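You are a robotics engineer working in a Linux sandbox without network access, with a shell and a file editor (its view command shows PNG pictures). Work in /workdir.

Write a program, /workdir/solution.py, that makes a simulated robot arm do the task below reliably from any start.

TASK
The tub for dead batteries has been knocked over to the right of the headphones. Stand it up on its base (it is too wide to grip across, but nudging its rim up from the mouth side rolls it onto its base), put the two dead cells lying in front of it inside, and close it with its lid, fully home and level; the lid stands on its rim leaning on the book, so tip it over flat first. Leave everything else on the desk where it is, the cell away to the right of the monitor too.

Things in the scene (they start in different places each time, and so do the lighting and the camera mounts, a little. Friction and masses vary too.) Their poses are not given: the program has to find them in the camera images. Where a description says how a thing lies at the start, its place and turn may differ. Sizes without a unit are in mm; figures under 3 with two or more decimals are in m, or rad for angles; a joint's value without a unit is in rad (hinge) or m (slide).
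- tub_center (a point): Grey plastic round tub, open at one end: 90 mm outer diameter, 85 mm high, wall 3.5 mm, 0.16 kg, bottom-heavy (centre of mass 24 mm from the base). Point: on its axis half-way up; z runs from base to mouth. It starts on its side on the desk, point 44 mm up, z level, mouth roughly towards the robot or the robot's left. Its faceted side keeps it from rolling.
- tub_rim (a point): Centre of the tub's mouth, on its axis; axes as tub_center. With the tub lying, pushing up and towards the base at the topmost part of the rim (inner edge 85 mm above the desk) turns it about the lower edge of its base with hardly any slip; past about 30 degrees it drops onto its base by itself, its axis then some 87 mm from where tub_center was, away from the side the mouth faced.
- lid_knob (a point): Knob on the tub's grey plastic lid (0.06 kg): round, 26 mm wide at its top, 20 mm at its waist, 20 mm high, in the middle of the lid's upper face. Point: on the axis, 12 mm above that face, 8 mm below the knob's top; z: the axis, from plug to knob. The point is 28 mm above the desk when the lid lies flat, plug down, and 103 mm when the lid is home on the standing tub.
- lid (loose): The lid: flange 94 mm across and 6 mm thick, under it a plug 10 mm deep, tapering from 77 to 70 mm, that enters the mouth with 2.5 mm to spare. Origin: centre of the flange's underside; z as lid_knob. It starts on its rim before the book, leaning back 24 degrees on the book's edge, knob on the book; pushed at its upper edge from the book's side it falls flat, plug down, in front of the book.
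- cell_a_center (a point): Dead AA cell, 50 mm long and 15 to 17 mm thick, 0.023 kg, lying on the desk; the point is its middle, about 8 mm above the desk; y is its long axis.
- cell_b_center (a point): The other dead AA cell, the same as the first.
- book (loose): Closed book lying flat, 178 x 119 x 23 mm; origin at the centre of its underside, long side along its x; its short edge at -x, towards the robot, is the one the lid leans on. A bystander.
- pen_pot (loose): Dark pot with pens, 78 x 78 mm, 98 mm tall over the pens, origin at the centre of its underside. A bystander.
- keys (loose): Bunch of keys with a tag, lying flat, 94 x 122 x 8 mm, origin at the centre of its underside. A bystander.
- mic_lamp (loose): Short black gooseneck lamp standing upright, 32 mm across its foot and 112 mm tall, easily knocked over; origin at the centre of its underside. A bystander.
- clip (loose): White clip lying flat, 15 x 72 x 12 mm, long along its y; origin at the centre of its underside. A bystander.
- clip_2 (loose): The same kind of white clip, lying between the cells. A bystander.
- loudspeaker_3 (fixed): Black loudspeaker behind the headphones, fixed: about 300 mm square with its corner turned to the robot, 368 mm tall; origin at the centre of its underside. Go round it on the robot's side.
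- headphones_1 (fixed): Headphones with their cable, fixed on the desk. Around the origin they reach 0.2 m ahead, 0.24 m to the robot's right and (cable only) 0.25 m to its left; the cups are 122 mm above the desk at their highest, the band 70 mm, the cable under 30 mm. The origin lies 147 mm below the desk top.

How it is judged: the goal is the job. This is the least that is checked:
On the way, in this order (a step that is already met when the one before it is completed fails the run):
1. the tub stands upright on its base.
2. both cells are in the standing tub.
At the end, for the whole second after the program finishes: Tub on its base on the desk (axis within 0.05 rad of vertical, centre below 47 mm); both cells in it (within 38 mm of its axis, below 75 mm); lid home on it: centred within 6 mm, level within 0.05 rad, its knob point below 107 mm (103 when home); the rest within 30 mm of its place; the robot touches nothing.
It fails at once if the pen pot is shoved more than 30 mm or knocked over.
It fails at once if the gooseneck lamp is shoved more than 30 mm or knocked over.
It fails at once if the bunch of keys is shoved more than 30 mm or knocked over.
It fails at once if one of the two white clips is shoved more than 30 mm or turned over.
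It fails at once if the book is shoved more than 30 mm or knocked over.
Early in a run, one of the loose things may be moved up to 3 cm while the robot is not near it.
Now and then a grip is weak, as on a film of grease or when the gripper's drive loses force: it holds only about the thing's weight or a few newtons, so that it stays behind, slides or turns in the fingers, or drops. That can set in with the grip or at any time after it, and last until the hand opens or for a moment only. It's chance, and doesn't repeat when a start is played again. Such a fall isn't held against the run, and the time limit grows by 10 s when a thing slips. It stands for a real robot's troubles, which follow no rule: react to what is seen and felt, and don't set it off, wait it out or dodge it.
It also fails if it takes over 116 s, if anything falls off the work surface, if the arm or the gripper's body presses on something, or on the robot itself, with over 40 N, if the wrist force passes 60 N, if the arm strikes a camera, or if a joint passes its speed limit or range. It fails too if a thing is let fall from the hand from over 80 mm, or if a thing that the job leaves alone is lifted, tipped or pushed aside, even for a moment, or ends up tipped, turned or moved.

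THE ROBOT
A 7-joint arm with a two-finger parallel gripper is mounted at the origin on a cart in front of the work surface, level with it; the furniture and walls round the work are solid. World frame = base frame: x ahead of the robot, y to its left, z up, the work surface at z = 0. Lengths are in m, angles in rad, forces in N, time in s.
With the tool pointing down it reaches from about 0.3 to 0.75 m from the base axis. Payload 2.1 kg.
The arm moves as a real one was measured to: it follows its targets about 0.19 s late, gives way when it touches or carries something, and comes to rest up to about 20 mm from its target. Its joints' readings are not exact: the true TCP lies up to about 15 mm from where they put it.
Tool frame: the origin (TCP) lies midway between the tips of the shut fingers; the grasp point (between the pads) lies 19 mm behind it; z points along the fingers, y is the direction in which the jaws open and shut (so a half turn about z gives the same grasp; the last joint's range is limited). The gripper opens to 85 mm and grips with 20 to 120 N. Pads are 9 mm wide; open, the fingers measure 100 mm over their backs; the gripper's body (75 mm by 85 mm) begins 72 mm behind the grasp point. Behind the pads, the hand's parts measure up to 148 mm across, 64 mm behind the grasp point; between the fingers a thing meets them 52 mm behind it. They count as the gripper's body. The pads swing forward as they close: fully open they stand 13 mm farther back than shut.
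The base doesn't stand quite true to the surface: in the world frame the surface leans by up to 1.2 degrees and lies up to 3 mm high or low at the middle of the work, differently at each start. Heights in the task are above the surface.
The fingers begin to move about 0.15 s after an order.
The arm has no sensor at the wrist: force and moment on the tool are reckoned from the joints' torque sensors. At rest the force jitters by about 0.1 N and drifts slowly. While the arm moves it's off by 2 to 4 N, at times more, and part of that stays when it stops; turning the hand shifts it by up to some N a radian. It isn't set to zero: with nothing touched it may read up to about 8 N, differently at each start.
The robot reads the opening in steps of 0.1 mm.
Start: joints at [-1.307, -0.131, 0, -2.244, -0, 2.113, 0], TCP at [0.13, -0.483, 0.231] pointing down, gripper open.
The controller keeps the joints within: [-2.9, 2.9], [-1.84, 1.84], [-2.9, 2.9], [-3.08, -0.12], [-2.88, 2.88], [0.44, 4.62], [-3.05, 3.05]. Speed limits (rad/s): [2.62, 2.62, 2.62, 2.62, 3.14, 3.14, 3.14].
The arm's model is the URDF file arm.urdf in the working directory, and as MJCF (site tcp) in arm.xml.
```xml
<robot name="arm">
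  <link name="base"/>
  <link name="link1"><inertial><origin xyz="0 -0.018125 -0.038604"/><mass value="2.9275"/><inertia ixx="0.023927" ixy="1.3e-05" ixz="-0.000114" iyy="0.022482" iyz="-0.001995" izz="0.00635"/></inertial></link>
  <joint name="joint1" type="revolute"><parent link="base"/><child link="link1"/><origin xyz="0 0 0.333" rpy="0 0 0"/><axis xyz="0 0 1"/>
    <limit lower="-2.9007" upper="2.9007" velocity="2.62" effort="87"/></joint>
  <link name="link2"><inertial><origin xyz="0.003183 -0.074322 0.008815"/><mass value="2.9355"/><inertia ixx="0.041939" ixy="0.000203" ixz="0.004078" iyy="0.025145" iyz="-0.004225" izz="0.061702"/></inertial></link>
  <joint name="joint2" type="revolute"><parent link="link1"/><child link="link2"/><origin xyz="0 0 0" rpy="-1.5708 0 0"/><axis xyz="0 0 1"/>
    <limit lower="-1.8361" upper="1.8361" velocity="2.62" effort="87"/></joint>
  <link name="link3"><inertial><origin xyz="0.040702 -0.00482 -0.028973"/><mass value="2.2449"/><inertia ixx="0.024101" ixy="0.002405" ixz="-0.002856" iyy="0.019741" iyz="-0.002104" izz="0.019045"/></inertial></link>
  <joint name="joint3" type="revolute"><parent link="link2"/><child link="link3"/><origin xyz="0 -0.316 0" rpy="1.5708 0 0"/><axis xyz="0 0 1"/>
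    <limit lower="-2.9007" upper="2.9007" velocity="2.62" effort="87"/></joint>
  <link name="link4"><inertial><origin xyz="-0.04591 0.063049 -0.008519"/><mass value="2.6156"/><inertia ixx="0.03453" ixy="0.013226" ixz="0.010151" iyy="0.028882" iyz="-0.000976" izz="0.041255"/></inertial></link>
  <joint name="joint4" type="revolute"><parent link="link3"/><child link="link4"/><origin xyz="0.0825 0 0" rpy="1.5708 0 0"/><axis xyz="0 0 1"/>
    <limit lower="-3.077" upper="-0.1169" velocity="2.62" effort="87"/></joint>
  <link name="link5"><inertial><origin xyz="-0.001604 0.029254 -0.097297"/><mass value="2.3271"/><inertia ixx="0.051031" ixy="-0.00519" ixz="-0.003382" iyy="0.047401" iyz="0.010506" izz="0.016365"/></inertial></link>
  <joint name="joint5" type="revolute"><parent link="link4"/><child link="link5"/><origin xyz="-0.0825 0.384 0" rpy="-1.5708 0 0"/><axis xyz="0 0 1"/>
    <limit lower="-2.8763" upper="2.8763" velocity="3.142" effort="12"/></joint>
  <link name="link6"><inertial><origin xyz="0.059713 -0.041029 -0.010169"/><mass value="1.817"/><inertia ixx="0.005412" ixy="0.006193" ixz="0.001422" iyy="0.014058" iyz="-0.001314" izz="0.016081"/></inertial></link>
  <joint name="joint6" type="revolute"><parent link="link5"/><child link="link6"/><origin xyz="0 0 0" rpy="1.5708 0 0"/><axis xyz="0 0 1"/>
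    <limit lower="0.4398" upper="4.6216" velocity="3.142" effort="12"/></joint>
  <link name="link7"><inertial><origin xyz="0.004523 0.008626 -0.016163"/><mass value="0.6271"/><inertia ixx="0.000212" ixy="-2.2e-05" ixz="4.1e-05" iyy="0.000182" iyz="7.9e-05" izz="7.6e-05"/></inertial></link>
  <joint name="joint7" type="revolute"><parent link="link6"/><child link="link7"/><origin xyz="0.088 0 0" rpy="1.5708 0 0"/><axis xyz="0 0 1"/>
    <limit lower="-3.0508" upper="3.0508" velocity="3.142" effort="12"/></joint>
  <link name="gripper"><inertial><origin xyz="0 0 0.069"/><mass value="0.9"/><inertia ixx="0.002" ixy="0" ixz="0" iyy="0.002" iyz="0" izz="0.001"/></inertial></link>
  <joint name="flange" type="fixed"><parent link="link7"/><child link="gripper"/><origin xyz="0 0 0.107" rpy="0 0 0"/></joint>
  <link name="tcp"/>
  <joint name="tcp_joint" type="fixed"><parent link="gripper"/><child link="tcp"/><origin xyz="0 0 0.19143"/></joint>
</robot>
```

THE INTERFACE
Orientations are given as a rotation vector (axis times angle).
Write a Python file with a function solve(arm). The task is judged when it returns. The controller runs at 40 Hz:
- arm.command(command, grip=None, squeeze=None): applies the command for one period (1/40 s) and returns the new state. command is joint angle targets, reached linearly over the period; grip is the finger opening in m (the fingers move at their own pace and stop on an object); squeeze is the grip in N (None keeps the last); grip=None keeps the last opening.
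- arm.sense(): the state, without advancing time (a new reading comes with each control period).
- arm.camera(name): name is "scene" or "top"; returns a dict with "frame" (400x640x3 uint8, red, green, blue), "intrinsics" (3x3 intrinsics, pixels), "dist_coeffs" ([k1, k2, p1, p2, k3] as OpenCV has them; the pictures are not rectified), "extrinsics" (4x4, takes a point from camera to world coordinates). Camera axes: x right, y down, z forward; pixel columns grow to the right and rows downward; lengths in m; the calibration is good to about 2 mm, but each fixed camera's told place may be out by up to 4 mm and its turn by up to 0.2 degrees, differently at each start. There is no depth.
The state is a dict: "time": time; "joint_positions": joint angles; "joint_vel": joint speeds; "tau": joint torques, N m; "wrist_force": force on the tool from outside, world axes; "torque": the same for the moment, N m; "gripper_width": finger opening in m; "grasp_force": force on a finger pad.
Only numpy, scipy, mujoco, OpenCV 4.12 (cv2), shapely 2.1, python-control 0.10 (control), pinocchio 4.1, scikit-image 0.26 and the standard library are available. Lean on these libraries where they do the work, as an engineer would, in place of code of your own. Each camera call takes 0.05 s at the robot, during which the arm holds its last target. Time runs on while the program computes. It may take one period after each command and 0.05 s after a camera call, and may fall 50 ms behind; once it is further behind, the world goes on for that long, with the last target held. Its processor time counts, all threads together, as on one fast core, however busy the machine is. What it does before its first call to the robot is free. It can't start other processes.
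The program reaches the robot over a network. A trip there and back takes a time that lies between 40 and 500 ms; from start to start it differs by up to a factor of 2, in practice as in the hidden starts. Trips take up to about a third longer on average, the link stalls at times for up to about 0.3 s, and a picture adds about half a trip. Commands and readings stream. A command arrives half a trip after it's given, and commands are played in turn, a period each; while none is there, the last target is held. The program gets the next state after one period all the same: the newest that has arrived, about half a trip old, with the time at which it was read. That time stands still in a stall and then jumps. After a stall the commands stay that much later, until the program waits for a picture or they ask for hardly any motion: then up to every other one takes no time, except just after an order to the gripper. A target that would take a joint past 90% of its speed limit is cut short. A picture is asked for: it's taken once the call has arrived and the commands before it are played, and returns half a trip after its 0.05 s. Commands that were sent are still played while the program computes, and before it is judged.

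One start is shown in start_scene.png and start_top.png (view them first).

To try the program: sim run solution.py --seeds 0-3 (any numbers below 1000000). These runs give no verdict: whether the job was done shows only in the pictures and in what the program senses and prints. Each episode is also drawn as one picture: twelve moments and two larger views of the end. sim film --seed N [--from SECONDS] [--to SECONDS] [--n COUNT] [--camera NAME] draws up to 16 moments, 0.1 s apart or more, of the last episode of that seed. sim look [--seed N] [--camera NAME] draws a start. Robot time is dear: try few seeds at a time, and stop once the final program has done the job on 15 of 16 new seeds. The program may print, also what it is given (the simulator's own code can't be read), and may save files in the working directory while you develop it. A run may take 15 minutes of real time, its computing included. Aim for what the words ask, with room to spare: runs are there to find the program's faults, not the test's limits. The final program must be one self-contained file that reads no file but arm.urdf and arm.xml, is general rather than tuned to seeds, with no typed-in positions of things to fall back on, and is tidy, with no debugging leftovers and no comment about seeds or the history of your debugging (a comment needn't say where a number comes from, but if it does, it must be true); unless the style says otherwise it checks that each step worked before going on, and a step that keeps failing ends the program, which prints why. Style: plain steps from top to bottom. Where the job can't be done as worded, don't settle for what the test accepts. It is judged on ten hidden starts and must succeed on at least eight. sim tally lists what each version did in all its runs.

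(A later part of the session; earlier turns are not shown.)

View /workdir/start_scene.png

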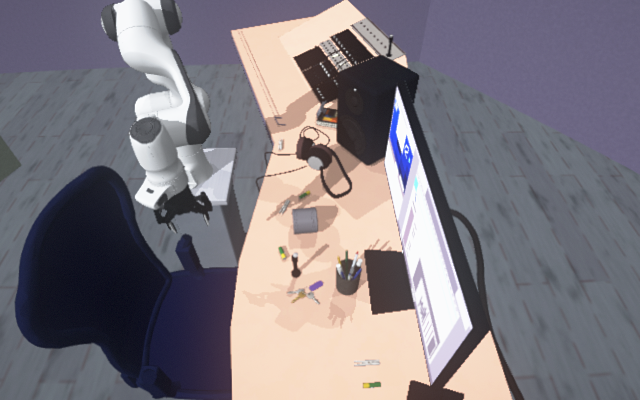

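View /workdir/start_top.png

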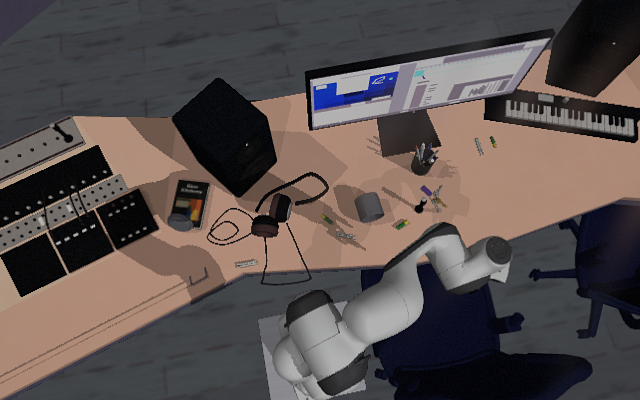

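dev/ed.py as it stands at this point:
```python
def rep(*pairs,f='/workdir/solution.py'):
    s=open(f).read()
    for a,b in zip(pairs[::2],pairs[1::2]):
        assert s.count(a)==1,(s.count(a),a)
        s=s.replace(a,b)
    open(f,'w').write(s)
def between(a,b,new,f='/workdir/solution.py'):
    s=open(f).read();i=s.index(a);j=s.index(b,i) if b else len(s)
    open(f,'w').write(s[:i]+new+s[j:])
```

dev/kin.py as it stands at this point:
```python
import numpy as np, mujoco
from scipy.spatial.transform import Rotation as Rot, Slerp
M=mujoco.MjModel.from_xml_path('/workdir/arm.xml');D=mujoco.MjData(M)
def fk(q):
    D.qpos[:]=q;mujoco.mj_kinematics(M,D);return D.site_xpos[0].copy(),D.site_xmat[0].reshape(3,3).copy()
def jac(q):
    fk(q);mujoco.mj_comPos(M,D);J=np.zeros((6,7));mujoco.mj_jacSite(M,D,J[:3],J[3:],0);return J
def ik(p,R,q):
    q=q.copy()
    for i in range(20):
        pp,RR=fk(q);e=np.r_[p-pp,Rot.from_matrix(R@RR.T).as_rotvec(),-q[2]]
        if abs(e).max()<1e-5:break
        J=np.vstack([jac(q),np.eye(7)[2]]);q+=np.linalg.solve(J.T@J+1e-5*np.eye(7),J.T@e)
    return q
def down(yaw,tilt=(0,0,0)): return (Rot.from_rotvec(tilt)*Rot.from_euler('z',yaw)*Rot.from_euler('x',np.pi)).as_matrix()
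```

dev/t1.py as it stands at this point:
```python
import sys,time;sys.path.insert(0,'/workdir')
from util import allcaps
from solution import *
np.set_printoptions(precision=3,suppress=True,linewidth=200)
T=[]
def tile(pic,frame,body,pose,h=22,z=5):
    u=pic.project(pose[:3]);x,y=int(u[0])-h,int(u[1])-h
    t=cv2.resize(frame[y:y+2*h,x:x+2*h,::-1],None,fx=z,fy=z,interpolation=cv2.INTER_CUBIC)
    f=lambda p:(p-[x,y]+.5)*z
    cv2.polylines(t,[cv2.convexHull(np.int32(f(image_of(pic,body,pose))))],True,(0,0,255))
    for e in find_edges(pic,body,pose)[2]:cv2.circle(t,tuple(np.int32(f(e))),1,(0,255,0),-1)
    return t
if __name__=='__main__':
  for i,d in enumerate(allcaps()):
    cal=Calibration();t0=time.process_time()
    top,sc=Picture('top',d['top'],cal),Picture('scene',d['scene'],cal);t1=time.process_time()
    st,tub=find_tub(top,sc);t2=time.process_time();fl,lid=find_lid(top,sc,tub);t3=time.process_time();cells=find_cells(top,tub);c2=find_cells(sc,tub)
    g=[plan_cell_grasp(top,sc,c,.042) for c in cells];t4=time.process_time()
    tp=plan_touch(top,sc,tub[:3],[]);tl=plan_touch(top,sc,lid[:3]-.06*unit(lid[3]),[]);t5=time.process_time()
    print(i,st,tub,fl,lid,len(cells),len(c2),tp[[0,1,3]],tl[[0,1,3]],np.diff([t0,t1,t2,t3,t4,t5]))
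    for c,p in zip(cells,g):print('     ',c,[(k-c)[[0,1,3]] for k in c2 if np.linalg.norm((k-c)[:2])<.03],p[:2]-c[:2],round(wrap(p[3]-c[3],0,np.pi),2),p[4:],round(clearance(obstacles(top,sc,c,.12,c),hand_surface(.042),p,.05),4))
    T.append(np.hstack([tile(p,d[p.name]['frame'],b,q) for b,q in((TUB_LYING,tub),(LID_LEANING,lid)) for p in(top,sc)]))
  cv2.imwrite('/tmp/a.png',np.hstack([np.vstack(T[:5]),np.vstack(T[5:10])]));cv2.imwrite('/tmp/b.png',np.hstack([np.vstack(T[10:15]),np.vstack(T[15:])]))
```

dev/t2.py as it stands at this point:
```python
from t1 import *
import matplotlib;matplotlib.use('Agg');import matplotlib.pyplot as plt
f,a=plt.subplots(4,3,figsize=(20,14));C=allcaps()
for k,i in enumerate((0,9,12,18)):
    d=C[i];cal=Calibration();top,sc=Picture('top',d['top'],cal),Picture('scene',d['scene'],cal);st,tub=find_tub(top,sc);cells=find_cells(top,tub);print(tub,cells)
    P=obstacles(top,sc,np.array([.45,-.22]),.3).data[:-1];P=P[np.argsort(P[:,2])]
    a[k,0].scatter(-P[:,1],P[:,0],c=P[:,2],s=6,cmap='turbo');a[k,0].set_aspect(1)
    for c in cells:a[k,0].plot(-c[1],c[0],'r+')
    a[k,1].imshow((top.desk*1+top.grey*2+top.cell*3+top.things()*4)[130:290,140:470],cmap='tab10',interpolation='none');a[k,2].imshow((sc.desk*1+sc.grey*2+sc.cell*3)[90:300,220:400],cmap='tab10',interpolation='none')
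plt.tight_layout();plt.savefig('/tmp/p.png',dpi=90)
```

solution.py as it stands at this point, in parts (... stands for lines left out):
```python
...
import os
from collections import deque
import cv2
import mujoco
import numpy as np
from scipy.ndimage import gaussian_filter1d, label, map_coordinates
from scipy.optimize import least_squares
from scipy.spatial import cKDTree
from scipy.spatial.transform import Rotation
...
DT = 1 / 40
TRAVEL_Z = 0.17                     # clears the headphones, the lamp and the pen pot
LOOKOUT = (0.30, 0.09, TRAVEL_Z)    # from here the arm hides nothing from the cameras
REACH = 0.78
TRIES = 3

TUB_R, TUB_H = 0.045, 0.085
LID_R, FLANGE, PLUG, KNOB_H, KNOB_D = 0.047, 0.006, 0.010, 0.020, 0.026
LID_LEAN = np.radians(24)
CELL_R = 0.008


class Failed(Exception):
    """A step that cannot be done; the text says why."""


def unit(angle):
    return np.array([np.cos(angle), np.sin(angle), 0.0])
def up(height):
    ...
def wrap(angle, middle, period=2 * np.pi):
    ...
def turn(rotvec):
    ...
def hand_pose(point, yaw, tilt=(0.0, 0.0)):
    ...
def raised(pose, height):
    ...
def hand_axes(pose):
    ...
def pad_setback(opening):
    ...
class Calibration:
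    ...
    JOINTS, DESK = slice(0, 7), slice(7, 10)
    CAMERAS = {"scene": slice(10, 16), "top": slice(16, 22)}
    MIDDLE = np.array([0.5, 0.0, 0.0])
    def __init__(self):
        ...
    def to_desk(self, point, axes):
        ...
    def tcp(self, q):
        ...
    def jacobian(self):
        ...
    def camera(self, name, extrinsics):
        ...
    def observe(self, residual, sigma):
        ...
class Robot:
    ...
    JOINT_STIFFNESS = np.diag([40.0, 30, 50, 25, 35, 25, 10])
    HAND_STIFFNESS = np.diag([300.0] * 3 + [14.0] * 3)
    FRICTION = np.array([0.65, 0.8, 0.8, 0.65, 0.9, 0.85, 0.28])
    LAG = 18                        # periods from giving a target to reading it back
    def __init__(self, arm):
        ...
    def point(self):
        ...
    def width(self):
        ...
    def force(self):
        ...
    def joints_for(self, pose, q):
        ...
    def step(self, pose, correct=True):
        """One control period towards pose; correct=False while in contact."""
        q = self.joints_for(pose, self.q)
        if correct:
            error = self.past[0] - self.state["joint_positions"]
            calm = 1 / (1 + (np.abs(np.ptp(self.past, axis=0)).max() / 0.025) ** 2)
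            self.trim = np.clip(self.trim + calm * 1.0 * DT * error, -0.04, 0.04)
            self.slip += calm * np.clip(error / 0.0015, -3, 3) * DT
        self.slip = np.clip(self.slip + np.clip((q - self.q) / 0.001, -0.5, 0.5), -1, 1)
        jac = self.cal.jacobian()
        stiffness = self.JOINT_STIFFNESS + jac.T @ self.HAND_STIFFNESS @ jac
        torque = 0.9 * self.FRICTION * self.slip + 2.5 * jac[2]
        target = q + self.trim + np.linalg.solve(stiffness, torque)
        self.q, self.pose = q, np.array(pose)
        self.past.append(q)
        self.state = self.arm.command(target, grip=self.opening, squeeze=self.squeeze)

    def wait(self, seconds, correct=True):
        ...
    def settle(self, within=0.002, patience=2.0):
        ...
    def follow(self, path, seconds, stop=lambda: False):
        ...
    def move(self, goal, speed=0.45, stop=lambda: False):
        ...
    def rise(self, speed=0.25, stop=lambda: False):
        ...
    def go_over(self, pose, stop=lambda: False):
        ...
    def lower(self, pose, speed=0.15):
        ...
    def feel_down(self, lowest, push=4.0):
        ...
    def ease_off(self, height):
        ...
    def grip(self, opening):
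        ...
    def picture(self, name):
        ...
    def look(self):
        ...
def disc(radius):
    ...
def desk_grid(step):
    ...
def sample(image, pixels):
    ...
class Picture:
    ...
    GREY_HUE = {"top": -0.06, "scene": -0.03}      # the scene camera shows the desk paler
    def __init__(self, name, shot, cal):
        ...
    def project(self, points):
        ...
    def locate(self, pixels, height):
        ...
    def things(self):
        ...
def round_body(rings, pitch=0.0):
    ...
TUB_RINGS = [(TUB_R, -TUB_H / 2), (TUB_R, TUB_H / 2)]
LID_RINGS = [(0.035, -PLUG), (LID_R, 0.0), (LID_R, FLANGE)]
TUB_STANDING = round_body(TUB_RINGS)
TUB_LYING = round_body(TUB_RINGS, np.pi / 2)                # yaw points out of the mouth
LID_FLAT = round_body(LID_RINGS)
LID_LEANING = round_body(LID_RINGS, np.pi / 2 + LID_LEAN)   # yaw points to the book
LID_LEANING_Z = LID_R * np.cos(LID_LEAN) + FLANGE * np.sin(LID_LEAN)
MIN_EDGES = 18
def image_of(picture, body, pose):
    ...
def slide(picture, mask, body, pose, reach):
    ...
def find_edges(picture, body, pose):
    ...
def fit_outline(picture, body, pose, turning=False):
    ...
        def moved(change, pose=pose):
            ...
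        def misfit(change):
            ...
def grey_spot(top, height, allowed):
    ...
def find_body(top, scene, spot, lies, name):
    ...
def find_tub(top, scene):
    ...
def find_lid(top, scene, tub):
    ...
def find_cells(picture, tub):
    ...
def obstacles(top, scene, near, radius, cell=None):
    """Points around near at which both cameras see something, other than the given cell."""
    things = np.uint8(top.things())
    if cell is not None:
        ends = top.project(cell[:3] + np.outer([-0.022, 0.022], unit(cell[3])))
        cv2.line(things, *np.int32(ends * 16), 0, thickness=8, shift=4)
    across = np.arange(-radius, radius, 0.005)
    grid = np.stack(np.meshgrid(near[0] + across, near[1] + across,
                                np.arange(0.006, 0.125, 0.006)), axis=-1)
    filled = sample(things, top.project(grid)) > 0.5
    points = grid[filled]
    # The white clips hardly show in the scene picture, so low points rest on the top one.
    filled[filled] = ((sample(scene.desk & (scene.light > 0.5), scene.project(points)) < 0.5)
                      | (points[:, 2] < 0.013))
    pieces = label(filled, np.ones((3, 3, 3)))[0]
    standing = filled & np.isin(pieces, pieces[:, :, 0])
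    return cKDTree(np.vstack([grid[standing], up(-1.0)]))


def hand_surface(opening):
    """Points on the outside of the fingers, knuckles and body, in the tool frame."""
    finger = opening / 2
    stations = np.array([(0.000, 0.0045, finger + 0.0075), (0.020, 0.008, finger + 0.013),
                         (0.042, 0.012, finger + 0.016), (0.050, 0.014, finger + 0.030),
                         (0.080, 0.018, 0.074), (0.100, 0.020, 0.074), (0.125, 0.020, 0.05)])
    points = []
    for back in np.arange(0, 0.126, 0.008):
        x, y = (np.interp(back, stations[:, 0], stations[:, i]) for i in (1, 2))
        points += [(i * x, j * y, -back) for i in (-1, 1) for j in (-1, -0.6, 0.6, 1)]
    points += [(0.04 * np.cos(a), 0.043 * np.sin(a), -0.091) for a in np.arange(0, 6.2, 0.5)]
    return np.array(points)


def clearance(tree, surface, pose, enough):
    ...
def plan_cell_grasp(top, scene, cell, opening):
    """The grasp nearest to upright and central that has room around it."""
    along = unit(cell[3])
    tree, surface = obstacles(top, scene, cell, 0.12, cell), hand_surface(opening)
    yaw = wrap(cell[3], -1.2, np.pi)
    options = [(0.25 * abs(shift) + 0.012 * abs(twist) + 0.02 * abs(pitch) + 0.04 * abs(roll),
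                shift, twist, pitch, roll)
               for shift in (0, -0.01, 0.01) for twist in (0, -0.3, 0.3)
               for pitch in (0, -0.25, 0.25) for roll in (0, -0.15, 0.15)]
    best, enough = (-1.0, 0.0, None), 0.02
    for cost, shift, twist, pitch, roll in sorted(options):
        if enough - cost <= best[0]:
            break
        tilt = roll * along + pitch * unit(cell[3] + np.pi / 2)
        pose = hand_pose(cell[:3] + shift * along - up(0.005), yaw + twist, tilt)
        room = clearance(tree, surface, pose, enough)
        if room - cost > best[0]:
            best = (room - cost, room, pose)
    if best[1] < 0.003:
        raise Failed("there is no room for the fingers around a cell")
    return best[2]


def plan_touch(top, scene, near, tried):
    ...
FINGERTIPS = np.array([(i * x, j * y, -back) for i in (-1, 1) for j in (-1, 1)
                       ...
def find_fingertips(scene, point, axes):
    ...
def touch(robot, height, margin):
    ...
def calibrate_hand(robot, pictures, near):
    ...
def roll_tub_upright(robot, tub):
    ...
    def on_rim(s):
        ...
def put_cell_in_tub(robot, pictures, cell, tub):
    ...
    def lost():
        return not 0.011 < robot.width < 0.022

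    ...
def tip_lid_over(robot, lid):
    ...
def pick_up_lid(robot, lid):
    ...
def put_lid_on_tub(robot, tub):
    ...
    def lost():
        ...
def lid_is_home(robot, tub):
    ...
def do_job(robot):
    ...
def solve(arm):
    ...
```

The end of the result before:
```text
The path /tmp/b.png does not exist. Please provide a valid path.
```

```bash
cd /workdir/dev; python - <<'E'
from ed import *
rep('(-1.0, 0.0, None), 0.02','(-1.0, 0.0, None), 0.015')
rep("g=[plan_cell_grasp(top,sc,c,.042) for c in cells]","g=[pg(top,sc,c,i) for c in cells]","if __name__",'''import matplotlib;matplotlib.use('Agg');import matplotlib.pyplot as plt
fig,ax=plt.subplots(3,4,figsize=(20,13));ax=list(ax.ravel())
def pg(top,sc,c,i):
    try:p=plan_cell_grasp(top,sc,c,.042)
    except Failed:print('NO ROOM');p=hand_pose(c[:3]-up(.005),c[3])
    tr=obstacles(top,sc,c,.12,c)
    if ax and clearance(tr,hand_surface(.042),hand_pose(c[:3]-up(.005),c[3]),.05)<.011:
        a=ax.pop(0);P=tr.data[:-1];P=P[np.argsort(P[:,2])];a.scatter(-P[:,1],P[:,0],c=P[:,2],s=25,cmap='turbo',vmin=0,vmax=.125);a.set_aspect(1);a.set_title(i)
        H=hand_surface(.042)@hand_axes(p).T+p[:3];a.scatter(-H[:,1],H[:,0],c=H[:,2],marker='x',cmap='turbo',vmin=0,vmax=.125)
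    return p
if __name__''',"  cv2.imwrite('/tmp/a.png'","  plt.tight_layout();plt.savefig('/tmp/p.png',dpi=90);cv2.imwrite('/tmp/a.png'",f='t1.py')
E
python t1.py
```

View /tmp/b.png

View /tmp/p.png

```text
0 False [ 0.489 -0.285  0.044  2.695] False [ 0.485  0.384  0.045 -0.215] 2 2 [ 0.34  -0.26  -1.571] [ 0.37   0.415 -1.571] [0.01  0.053 0.042 0.038 0.164]
      [ 0.459 -0.153  0.008  0.785] [array([-0.001,  0.005,  0.044])] [0. 0.] 0.0 [0. 0.] 0.019
      [ 0.296 -0.335  0.008  1.997] [array([-0.004,  0.006, -0.016])] [0. 0.] 0.0 [-0.  0.] 0.0165
1 False [ 0.405 -0.226  0.044  3.204] False [ 0.467  0.375  0.045 -0.291] 2 2 [ 0.43  -0.335 -1.571] [ 0.37   0.415 -1.571] [0.007 0.051 0.042 0.039 0.105]
      [ 0.357 -0.339  0.008  1.326] [array([0.   , 0.005, 0.027])] [0. 0.] 0.0 [0. 0.] 0.0359
      [ 0.413 -0.076  0.008  1.25 ] [array([-0.001,  0.001,  0.013])] [0. 0.] 0.0 [0. 0.] 0.0356
2 False [ 0.49  -0.375  0.044  2.035] False [ 0.547  0.384  0.045 -0.157] 2 2 [ 0.55  -0.26  -1.571] [ 0.4    0.4   -1.571] [0.005 0.05  0.039 0.048 0.151]
      [ 0.459 -0.121  0.008 -2.369] [array([0.001, 0.009, 3.187])] [0. 0.] 0.0 [ 0.174 -0.179] 0.0197
      [ 0.359 -0.256  0.008  1.781] [array([-0.001,  0.005, -0.014])] [ 0.002 -0.01 ] -0.3 [-0.  0.] 0.0208
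3 False [ 0.443 -0.336  0.044  2.589] False [ 0.509  0.36   0.045 -0.223] 2 2 [ 0.49  -0.23  -1.571] [ 0.4    0.37  -1.571] [0.004 0.048 0.039 0.049 0.096]
      [ 0.43  -0.109  0.008  2.138] [array([-0.001,  0.001, -0.025])] [0. 0.] 0.3 [ 0.081 -0.126] 0.0144
      [ 0.373 -0.237  0.008  1.337] [array([0.001, 0.002, 0.111])] [0. 0.] 0.0 [0. 0.] 0.0137
4 False [ 0.519 -0.378  0.044  1.757] False [ 0.508  0.378  0.045 -0.262] 2 2 [ 0.58  -0.275 -1.571] [ 0.4    0.4   -1.571] [0.005 0.052 0.029 0.037 0.112]
      [ 0.383 -0.282  0.008  1.984] [array([-0.003,  0.007, -0.01 ])] [0. 0.] -0.0 [-0.  0.] 0.0404
      [ 0.418 -0.1    0.008  0.957] [array([-0.002,  0.004,  0.074])] [0. 0.] 0.0 [0. 0.] 0.0143
5 False [ 0.595 -0.267  0.044  2.45 ] False [ 0.529  0.37   0.045 -0.309] 2 2 [ 0.52  -0.38  -1.571] [ 0.4    0.385 -1.571] [0.005 0.053 0.042 0.039 0.127]
      [ 0.424 -0.104  0.008 -2.905] [array([-0.001,  0.002,  0.078])] [0. 0.] 0.0 [ 0. -0.] 0.0186
      [ 0.381 -0.321  0.008  1.601] [array([ 0.001,  0.   , -0.004])] [0. 0.] 0.0 [-0.  0.] 0.05
6 False [ 0.46  -0.373  0.044  2.266] False [ 0.531  0.377  0.045 -0.219] 2 2 [ 0.505 -0.26  -1.571] [ 0.415  0.355 -1.571] [0.005 0.052 0.039 0.051 0.123]
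      [ 0.417 -0.097  0.008  1.585] [array([-0.   ,  0.008, -0.033])] [0. 0.] 0.0 [ 0.002 -0.15 ] 0.0195
      [ 0.308 -0.365  0.008  1.785] [array([-0.001,  0.005,  0.01 ])] [-0.002  0.01 ] 0.0 [-0.  0.] 0.0129
NO ROOM
7 False [ 0.528 -0.354  0.044  2.073] False [ 0.494  0.382  0.045 -0.02 ] 2 2 [ 0.58  -0.245 -1.571] [ 0.385  0.4   -1.571] [0.005 0.052 0.045 0.059 0.104]
      [ 0.449 -0.08   0.008  1.569] [array([ 0.004, -0.001,  0.005])] [0. 0.] 0.0 [0. 0.] 0.0012
      [ 0.329 -0.345  0.008 -2.93 ] [array([ 0.004, -0.009, -0.042])] [0. 0.] 0.0 [ 0. -0.] 0.0419
8 False [ 0.515 -0.302  0.044  1.975] False [ 0.505  0.381  0.045 -0.435] 2 2 [ 0.61  -0.245 -2.171] [ 0.385  0.4   -1.571] [0.005 0.052 0.029 0.052 0.141]
      [ 0.44  -0.149  0.008  1.612] [array([0.   , 0.002, 0.021])] [ 0.   -0.01] -0.3 [0.25 0.01] 0.0136
      [ 0.343 -0.332  0.008  2.074] [array([-0.002,  0.005, -0.021])] [0. 0.] 0.0 [-0.  0.] 0.044
9 False [ 0.469 -0.419  0.044  1.886] False [ 0.48   0.385  0.045 -0.2  ] 2 2 [ 0.52  -0.305 -1.571] [ 0.37   0.43  -1.571] [0.005 0.053 0.042 0.043 0.102]
      [ 0.418 -0.117  0.008  1.868] [array([-0.002,  0.008, -0.045])] [ 0.003 -0.01 ] 0.0 [-0.  0.] 0.0125
      [ 0.317 -0.364  0.008  3.019] [array([-0.003,  0.003, -0.017])] [0. 0.] 0.0 [-0.  0.] 0.0261
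10 False [ 0.467 -0.325  0.044  2.892] False [ 0.526  0.372  0.045 -0.169] 2 2 [ 0.55  -0.23  -1.571] [ 0.4    0.385 -1.571] [0.005 0.053 0.043 0.048 0.127]
      [ 0.42  -0.111  0.008  1.318] [array([ 0.001,  0.004, -0.002])] [0. 0.] -0.3 [0. 0.] 0.0169
      [ 0.331 -0.292  0.008  2.023] [array([-0.002,  0.005, -0.046])] [0. 0.] 0.0 [-0.  0.] 0.0322
NO ROOM
11 False [ 0.514 -0.264  0.044  2.18 ] False [ 0.521  0.379  0.045 -0.247] 2 2 [ 0.565 -0.365 -1.571] [ 0.4    0.4   -1.571] [0.005 0.055 0.041 0.058 0.118]
      [ 0.471 -0.075  0.008  1.076] [array([0.   , 0.003, 0.036])] [0. 0.] 0.0 [0. 0.] 0.0011
      [ 0.31  -0.303  0.008  2.332] [array([-0.004,  0.005, -0.065])] [0. 0.] 0.0 [-0.  0.] 0.0422
NO ROOM
12 False [ 0.46  -0.206  0.044  2.256] False [ 0.461  0.395  0.045 -0.36 ] 2 1 [ 0.475 -0.32  -1.571] [ 0.37   0.43  -1.571] [0.005 0.055 0.042 0.053 0.097]
      [ 0.403 -0.139  0.008  0.915] [] [0. 0.] 0.0 [0. 0.] 0.0012
      [ 0.367 -0.347  0.008  1.026] [array([ 0.001, -0.   ,  0.052])] [0. 0.] 0.0 [0. 0.] 0.0173
13 False [ 0.507 -0.236  0.044  2.417] False [ 0.489  0.409  0.045 -0.297] 2 2 [ 0.46  -0.35  -1.571] [ 0.385  0.43  -1.571] [0.007 0.051 0.035 0.055 0.11 ]
      [ 0.433 -0.104  0.008  2.08 ] [array([-0.002,  0.006, -0.025])] [0. 0.] 0.3 [ 0.073 -0.131] 0.0127
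      [ 0.3   -0.358  0.008  0.821] [array([-0.002,  0.002, -0.025])] [0. 0.] -0.0 [0. 0.] 0.0132
14 False [ 0.442 -0.349  0.044  2.922] False [ 0.505  0.377  0.045 -0.104] 2 2 [ 0.52  -0.26  -1.571] [ 0.4    0.4   -1.571] [0.005 0.053 0.039 0.035 0.113]
      [ 0.427 -0.122  0.008  1.087] [array([ 0.002, -0.002,  0.03 ])] [0. 0.] 0.0 [0. 0.] 0.0155
      [ 0.374 -0.22   0.008  1.228] [array([ 0.003,  0.002, -0.026])] [0. 0.] 0.0 [0. 0.] 0.0254
15 False [ 0.435 -0.37   0.044  1.813] False [ 0.435  0.397  0.045 -0.254] 2 2 [ 0.49  -0.26  -1.571] [ 0.34   0.445 -1.571] [0.005 0.051 0.043 0.035 0.089]
      [ 0.404 -0.188  0.008  1.826] [array([-0.   ,  0.006, -0.021])] [0. 0.] -0.0 [-0.  0.] 0.0279
      [ 0.294 -0.31   0.008 -2.942] [array([-0.   ,  0.001,  0.067])] [0.01  0.002] 0.0 [ 0. -0.] 0.0178
16 False [ 0.506 -0.234  0.044  2.604] False [ 0.51   0.357  0.045 -0.049] 2 2 [ 0.565 -0.335 -1.571] [ 0.4    0.355 -1.571] [0.005 0.052 0.044 0.048 0.101]
      [ 0.409 -0.381  0.008  1.893] [array([-0.002,  0.006, -0.01 ])] [0. 0.] 0.0 [-0.  0.] 0.0415
      [ 0.455 -0.083  0.008  1.012] [array([0.002, 0.003, 0.061])] [0. 0.] -0.3 [ 0.212 -0.133] 0.0141
17 False [ 0.478 -0.24   0.044  2.553] False [ 0.486  0.363  0.045 -0.161] 2 2 [ 0.52  -0.35  -1.571] [ 0.4    0.4   -0.971] [0.006 0.05  0.039 0.047 0.113]
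      [ 0.421 -0.064  0.008 -2.497] [array([-0.003,  0.002,  0.046])] [0. 0.] 0.0 [ 0. -0.] 0.0151
      [ 0.363 -0.216  0.008  1.108] [array([0.002, 0.004, 0.076])] [0. 0.] -0.0 [-0.067 -0.134] 0.0131
18 False [ 0.546 -0.296  0.044  1.973] False [ 0.53   0.37   0.045 -0.125] 2 2 [ 0.49  -0.41  -1.571] [ 0.4    0.385 -1.571] [0.005 0.056 0.04  0.046 0.129]
      [ 0.487 -0.187  0.008 -2.739] [array([-0.   , -0.001,  0.079])] [-0.009 -0.004] 0.0 [-0.138 -0.059] 0.0142
      [ 0.4   -0.351  0.008  2.107] [array([-0.002,  0.002, -0.031])] [0. 0.] 0.0 [-0.  0.] 0.0164
NO ROOM
19 False [ 0.495 -0.297  0.044  1.999] False [ 0.493  0.388  0.045 -0.094] 2 2 [ 0.61  -0.215 -1.571] [ 0.385  0.415 -1.571] [0.005 0.055 0.043 0.049 0.141]
      [ 0.429 -0.076  0.008  1.514] [array([-0.   ,  0.004,  0.011])] [0. 0.] 0.0 [0. 0.] 0.0011
      [ 0.323 -0.312  0.008 -3.011] [array([-0.001, -0.002,  0.035])] [0. 0.] 0.0 [ 0. -0.] 0.0324
```

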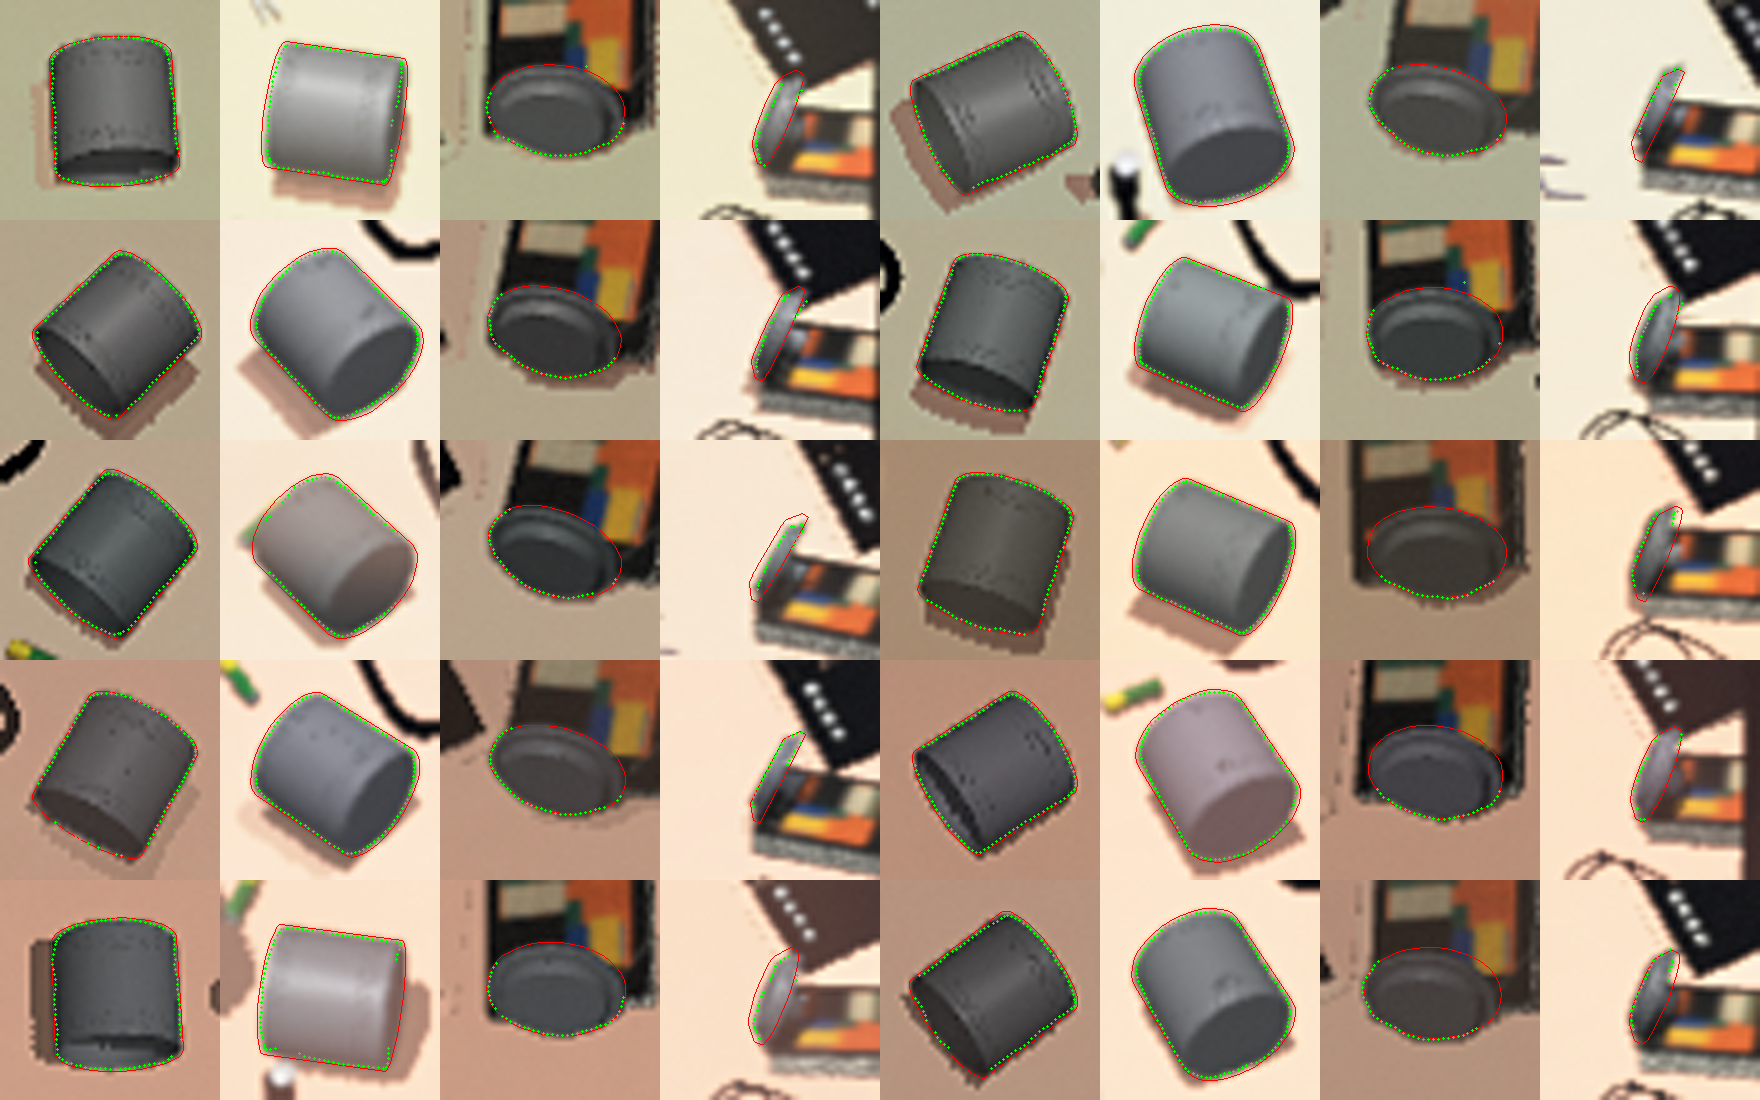

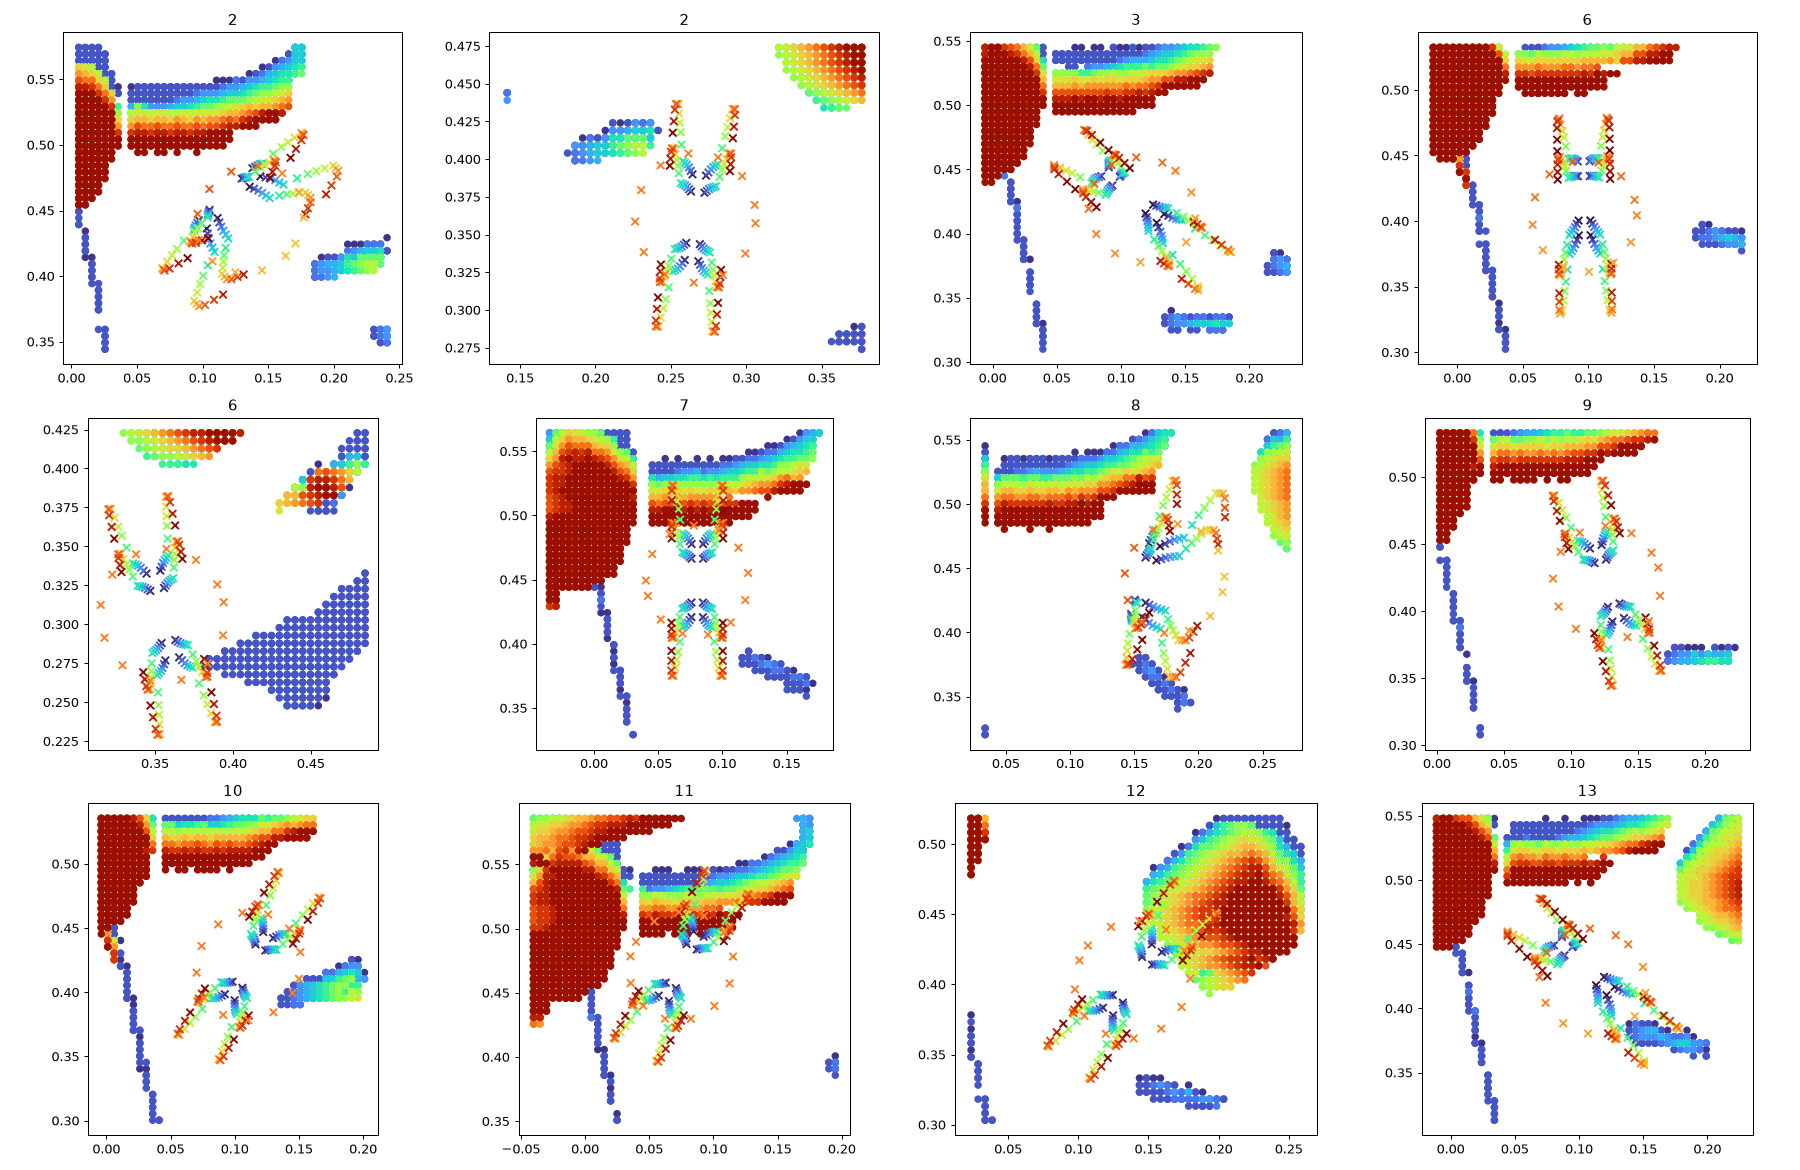

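```bash
cd /workdir/dev; python - <<'E'
from ed import *
rep('''    filled = sample(things, top.project(grid)) > 0.5
''','''    pixels = top.project(grid)
    filled = sample(things, pixels) > 0.5
    # Long thin dark shapes are the headphones' band and cable, which are low.
    dark = np.uint8(top.light < 0.3)
    thin = dark & ~cv2.dilate(cv2.erode(dark, disc(4)), disc(5))
    _, labels, stats, _ = cv2.connectedComponentsWithStats(thin)
    band = thin & (np.hypot(stats[:, 2], stats[:, 3]) > 35)[labels]
    filled[filled] = ((sample(cv2.dilate(band, disc(2)), pixels[filled]) < 0.2)
                      | (grid[filled][:, 2] < BAND_H))
''','CELL_R = 0.008\n','CELL_R = 0.008\nBAND_H = 0.07\n',
'for twist in (0, -0.3, 0.3)\n','for twist in (0, -0.25, 0.25, -0.5, 0.5)\n','for pitch in (0, -0.25, 0.25) for roll in (0, -0.15, 0.15)]','for pitch in (0, -0.3, 0.3) for roll in (0, -0.1, 0.1, -0.2, 0.2)]',
'0.04 * abs(roll)','0.03 * abs(roll)','(0.080, 0.018, 0.074), (0.100, 0.020, 0.074)','(0.080, 0.018, finger / 3 + 0.063), (0.100, 0.020, finger / 3 + 0.063)','0.011 < robot.width < 0.022','0.011 < robot.width < 0.03')
E
python t1.py | grep -v "\[0. 0.\] -\?0.0 \[ \?-\?0.  \?-\?0.\] \|False"
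cat > mock.py <<'E'
import sys;sys.path.insert(0,'/workdir')
from kin import *
import solution as S
from collections import deque
class Mock:
    def __init__(s,seed):
        r=np.random.default_rng(seed);s.q=np.array([-1.307,-.127,0,-2.244,0,2.112,0]);s.v=np.zeros(7);s.t=0
        s.f=np.array([.65,.8,.83,.65,.92,.9,.28])*r.uniform(.7,1.3,7);s.kx=r.uniform(220,400);s.sag=r.uniform(0,4.5);s.dq=r.uniform(.5,1.2)
        n=int(r.integers(9,17));s.Q=deque([s.q.copy()]*n);s.log=[]
    def sense(s):return dict(time=s.t,joint_positions=s.q.copy(),joint_vel=s.v.copy(),wrist_force=np.zeros(3),gripper_width=0)
    def command(s,q,grip=None,squeeze=None):
        s.Q.append(q);c=s.Q.popleft();J=jac(s.q);mujoco.mj_forward(M,D);m=np.zeros((7,7))
        for j in range(7):mujoco.mj_mulM(M,D,m[j],np.eye(7)[j])
        K=np.diag([40,30,50,25,35,25,10.])+J.T@np.diag([s.kx]*3+[13]*3)@J;Dm=s.dq*np.diag([4,6,5,5,3,2,1.])+J.T@np.diag([5]*3+[1.2]*3)@J;h=.0125
        for k in range(2):
            b=K@(c-s.q)-s.sag*J[2]+m@s.v/h;A=m/h+Dm
            for it in range(4):
                for j in range(7):
                    x=b[j]-A[j]@s.v+A[j,j]*s.v[j];s.v[j]=np.sign(x)*max(abs(x)-s.f[j],0)/A[j,j]
            s.q=s.q+h*s.v
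        s.t+=.025;s.log.append(fk(s.q)[0]);return s.sense()
def trial(seed):
    a=Mock(seed);R=S.Robot(a);r=np.random.default_rng(seed);out=[]
    for k in range(4):
        p=S.hand_pose([r.uniform(.35,.6),r.uniform(-.4,-.1) if k%2 else .38,.04],r.uniform(-2,0))
        R.go_over(p);R.wait(.2);R.lower(p);t=a.t;R.wait(.45);e0=np.linalg.norm(R.point-p[:3]);R.settle(.0015,3);e1=np.linalg.norm(R.point-p[:3]);t=a.t-t
        n=len(a.log);R.feel_down(.05);R.wait(.4,False);e2=np.abs(np.array(a.log[n:])[:,:2]-p[:2]).max()
        out.append((e0*1e3,t,e1*1e3,e2*1e3))
    return out
if __name__=='__main__':
    o=np.array([trial(s) for s in range(12)]).reshape(-1,4);print(np.percentile(o,[50,90,100],axis=0).round(2))
E
python mock.py
```

```text
      [ 0.359 -0.256  0.008  1.781] [array([-0.001,  0.005, -0.014])] [ 0.002 -0.01 ] -0.25 [-0.  0.] 0.0184
      [ 0.308 -0.365  0.008  1.785] [array([-0.001,  0.005,  0.01 ])] [-0.002  0.01 ] 0.0 [-0.  0.] 0.0129
      [ 0.449 -0.08   0.008  1.569] [array([ 0.004, -0.001,  0.005])] [0. 0.] -0.25 [-0.  -0.1] 0.0153
      [ 0.471 -0.075  0.008  1.076] [array([0.   , 0.003, 0.036])] [-0.005 -0.009] -0.5 [0. 0.] 0.0123
NO ROOM
      [ 0.294 -0.31   0.008 -2.942] [array([-0.   ,  0.001,  0.067])] [0.01  0.002] 0.0 [ 0. -0.] 0.0178
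      [ 0.455 -0.083  0.008  1.012] [array([0.002, 0.003, 0.061])] [0. 0.] -0.25 [0. 0.] 0.0157
      [ 0.363 -0.216  0.008  1.108] [array([0.002, 0.004, 0.076])] [0. 0.] -0.0 [-0.045 -0.089] 0.0134
      [ 0.487 -0.187  0.008 -2.739] [array([-0.   , -0.001,  0.079])] [0. 0.] 0.0 [-0.092 -0.039] 0.0167
[[ 5.89  2.48  1.47  1.63]
 [ 9.4   3.35  1.5   2.27]
 [12.13  3.45  1.69  2.78]]
```

```bash
cd /workdir/dev; cat > m2.py <<'E'
from mock import *
import matplotlib;matplotlib.use('Agg');import matplotlib.pyplot as plt
f,ax=plt.subplots(4,3,figsize=(20,12))
for seed in range(4):
    a=Mock(seed);R=S.Robot(a);L=[];st=R.step
    def step(p,c=True):st(p,c);L.append(np.r_[R.point-p[:3],R.q-R.state['joint_positions'],R.slip])
    R.step=step
    p=S.hand_pose([.5,-.2,.04],-1);R.go_over(p);R.wait(.2);R.lower(p);n=len(L);R.wait(4);L=np.array(L)[n-60:];t=np.arange(len(L))/40-1.5
    ax[seed,0].plot(t,L[:,:3]*1e3);ax[seed,0].set_ylim(-10,10);ax[seed,1].plot(t,L[:,3:10]);ax[seed,1].set_ylim(-.02,.02);ax[seed,2].plot(t,L[:,10:]);ax[seed,0].grid();ax[seed,0].set_title(f'{len(a.Q)} {a.sag:.1f} {a.kx:.0f}')
plt.tight_layout();plt.savefig('/tmp/p.png',dpi=80)
E
python m2.py
```

View /tmp/p.png

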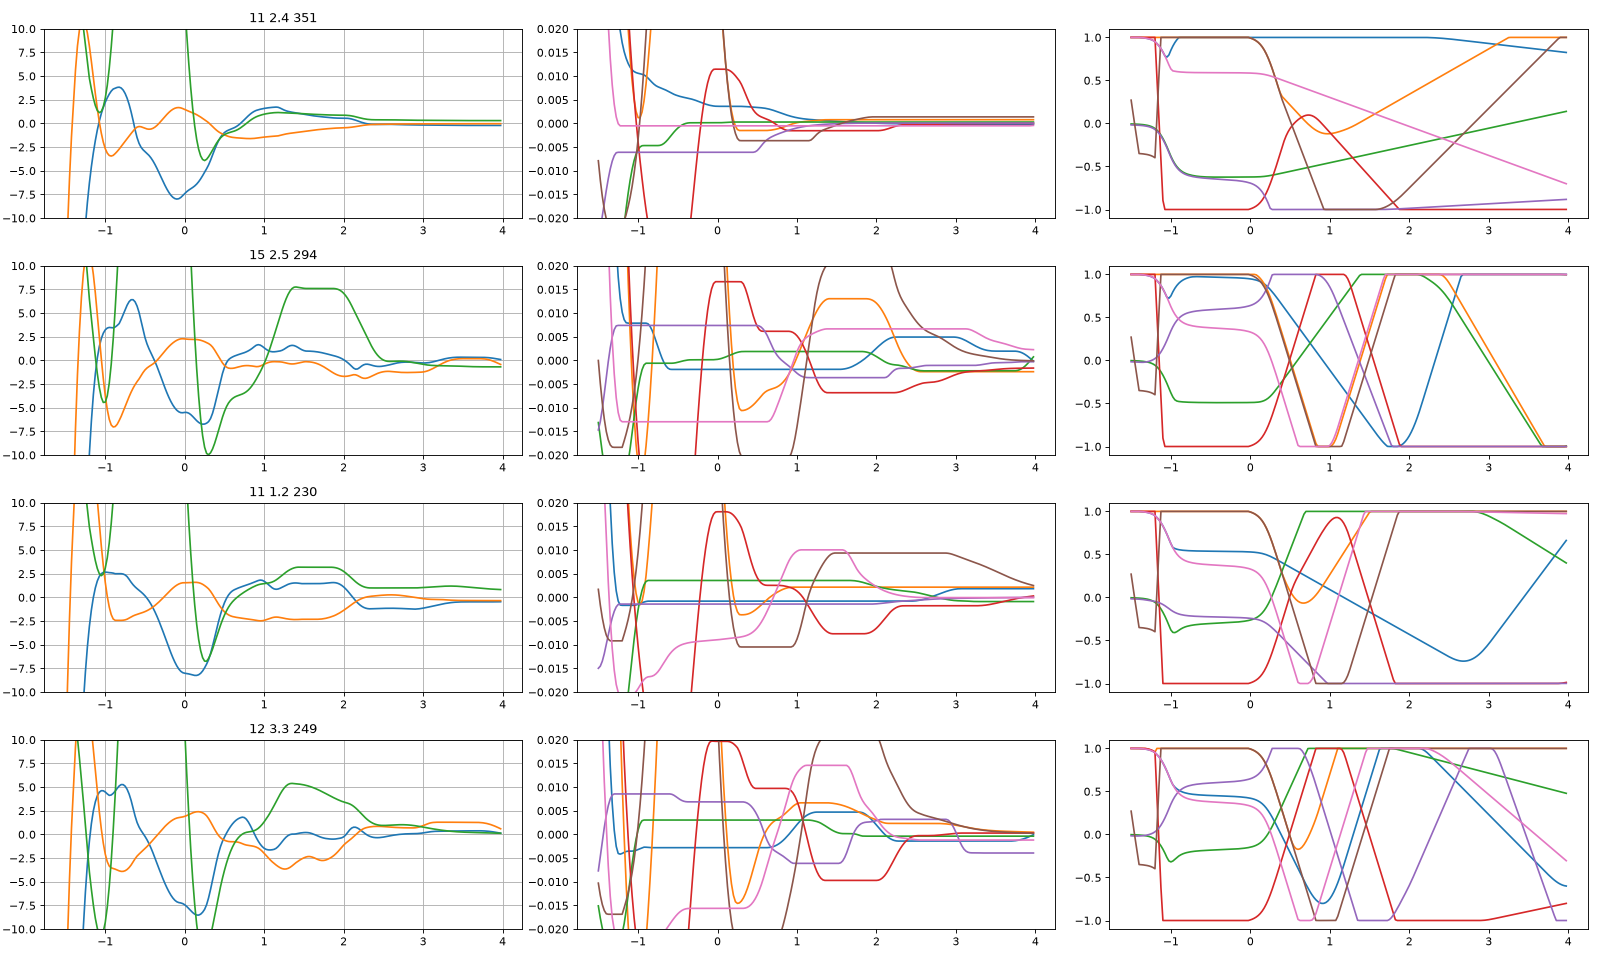

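```bash
cd /workdir/dev; python - <<'E'
from ed import *
rep('0.025) ** 2)','G[0]) ** 2)','calm * 1.0 * DT','calm * G[1] * DT','np.clip(error / 0.0015, -3, 3) * DT','np.clip(error * G[2], -G[5], G[5]) * DT','0.9 * self.FRICTION','G[3] * self.FRICTION','/ 0.001, -0.5','/ G[4], -0.5','TRIES = 3\n','TRIES = 3\nG=[0.025,1,600,.9,.001,3]\n')
rep('s.dq=r.uniform(.5,1.2)','s.dq=r.uniform(.9,1.5)','r.integers(9,17)','r.integers(8,14)','[5]*3+[1.2]*3','[15]*3+[1.6]*3','r.uniform(.7,1.3,7)','r.uniform(.8,1.25,7)','r.uniform(0,4.5)','r.uniform(1,4)',f='mock.py')
E
cat > m3.py <<'E'
from mock import *
from multiprocessing import Pool
def ev(g):
    S.G[:]=g[:6];S.Robot.LAG=int(g[6]);o=np.array([trial(s) for s in range(6)]).reshape(-1,4);return o.mean(0),o.max(0)
r=np.random.default_rng(0)
Gs=[[r.choice([.005,.012,.025]),r.choice([.6,1,1.5,2]),r.choice([0,100,200,400,800]),r.choice([.5,.65,.8,.95]),r.choice([.001,.003]),r.choice([1,2,4]),r.choice([16,20])] for _ in range(120)]
with Pool(4) as p:O=p.map(ev,Gs)
np.set_printoptions(suppress=True,linewidth=200)
for g,o in sorted(zip(Gs,O),key=lambda x:x[1][0][1]+.1*x[1][0][0]+.3*x[1][0][3])[:15]:print(np.array(g),o[0].round(2),o[1].round(2))
E
OMP_NUM_THREADS=1 OPENBLAS_NUM_THREADS=1 python m3.py
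```

```text
[  0.025   0.6   800.      0.65    0.003   1.     16.   ] [4.32 1.11 1.32 1.07] [8.71 3.45 2.69 1.74]
[ 0.025  1.     0.     0.65   0.001  4.    20.   ] [3.93 1.19 1.28 1.1 ] [8.33 3.45 1.51 1.61]
[  0.012   1.    200.      0.65    0.003   4.     16.   ] [4.18 1.29 1.36 1.21] [9.18 2.85 1.5  1.96]
[  0.012   1.    100.      0.8     0.003   1.     16.   ] [4.59 1.27 1.28 1.15] [9.76 3.   1.5  1.97]
[ 0.012  1.     0.     0.5    0.003  2.    20.   ] [3.85 1.38 1.37 1.19] [8.94 3.45 1.73 1.95]
[  0.025   0.6   200.      0.5     0.001   4.     20.   ] [4.01 1.42 1.29 1.03] [8.39 3.45 1.68 1.78]
[ 0.025  1.     0.     0.8    0.001  1.    16.   ] [4.33 1.35 1.4  1.16] [8.58 3.45 2.1  1.86]
[  0.025   0.6   100.      0.8     0.001   1.     20.   ] [4.72 1.34 1.36 1.1 ] [9.48 3.4  1.5  1.45]
[  0.025   0.6   200.      0.65    0.003   2.     20.   ] [4.5  1.39 1.3  1.08] [8.91 3.35 1.5  1.88]
[  0.025   1.    200.      0.65    0.003   1.     20.   ] [4.31 1.41 1.29 1.13] [8.31 3.45 1.93 1.79]
[  0.025   0.6   200.      0.95    0.001   1.     16.   ] [5.14 1.35 1.4  1.09] [9.8  3.45 2.04 1.6 ]
[  0.012   0.6   100.      0.65    0.001   2.     16.   ] [4.44 1.46 1.17 1.03] [9.48 3.4  1.5  1.89]
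[  0.005   0.6   400.      0.5     0.001   2.     16.   ] [4.48 1.47 1.36 1.02] [9.28 3.45 1.88 2.09]
[  0.012   0.6   400.      0.65    0.001   1.     16.   ] [4.6  1.43 1.44 1.15] [9.48 3.45 2.35 1.59]
[  0.012   0.6   800.      0.5     0.003   4.     16.   ] [4.36 1.5  1.34 1.05] [8.89 3.45 2.18 1.48]
```

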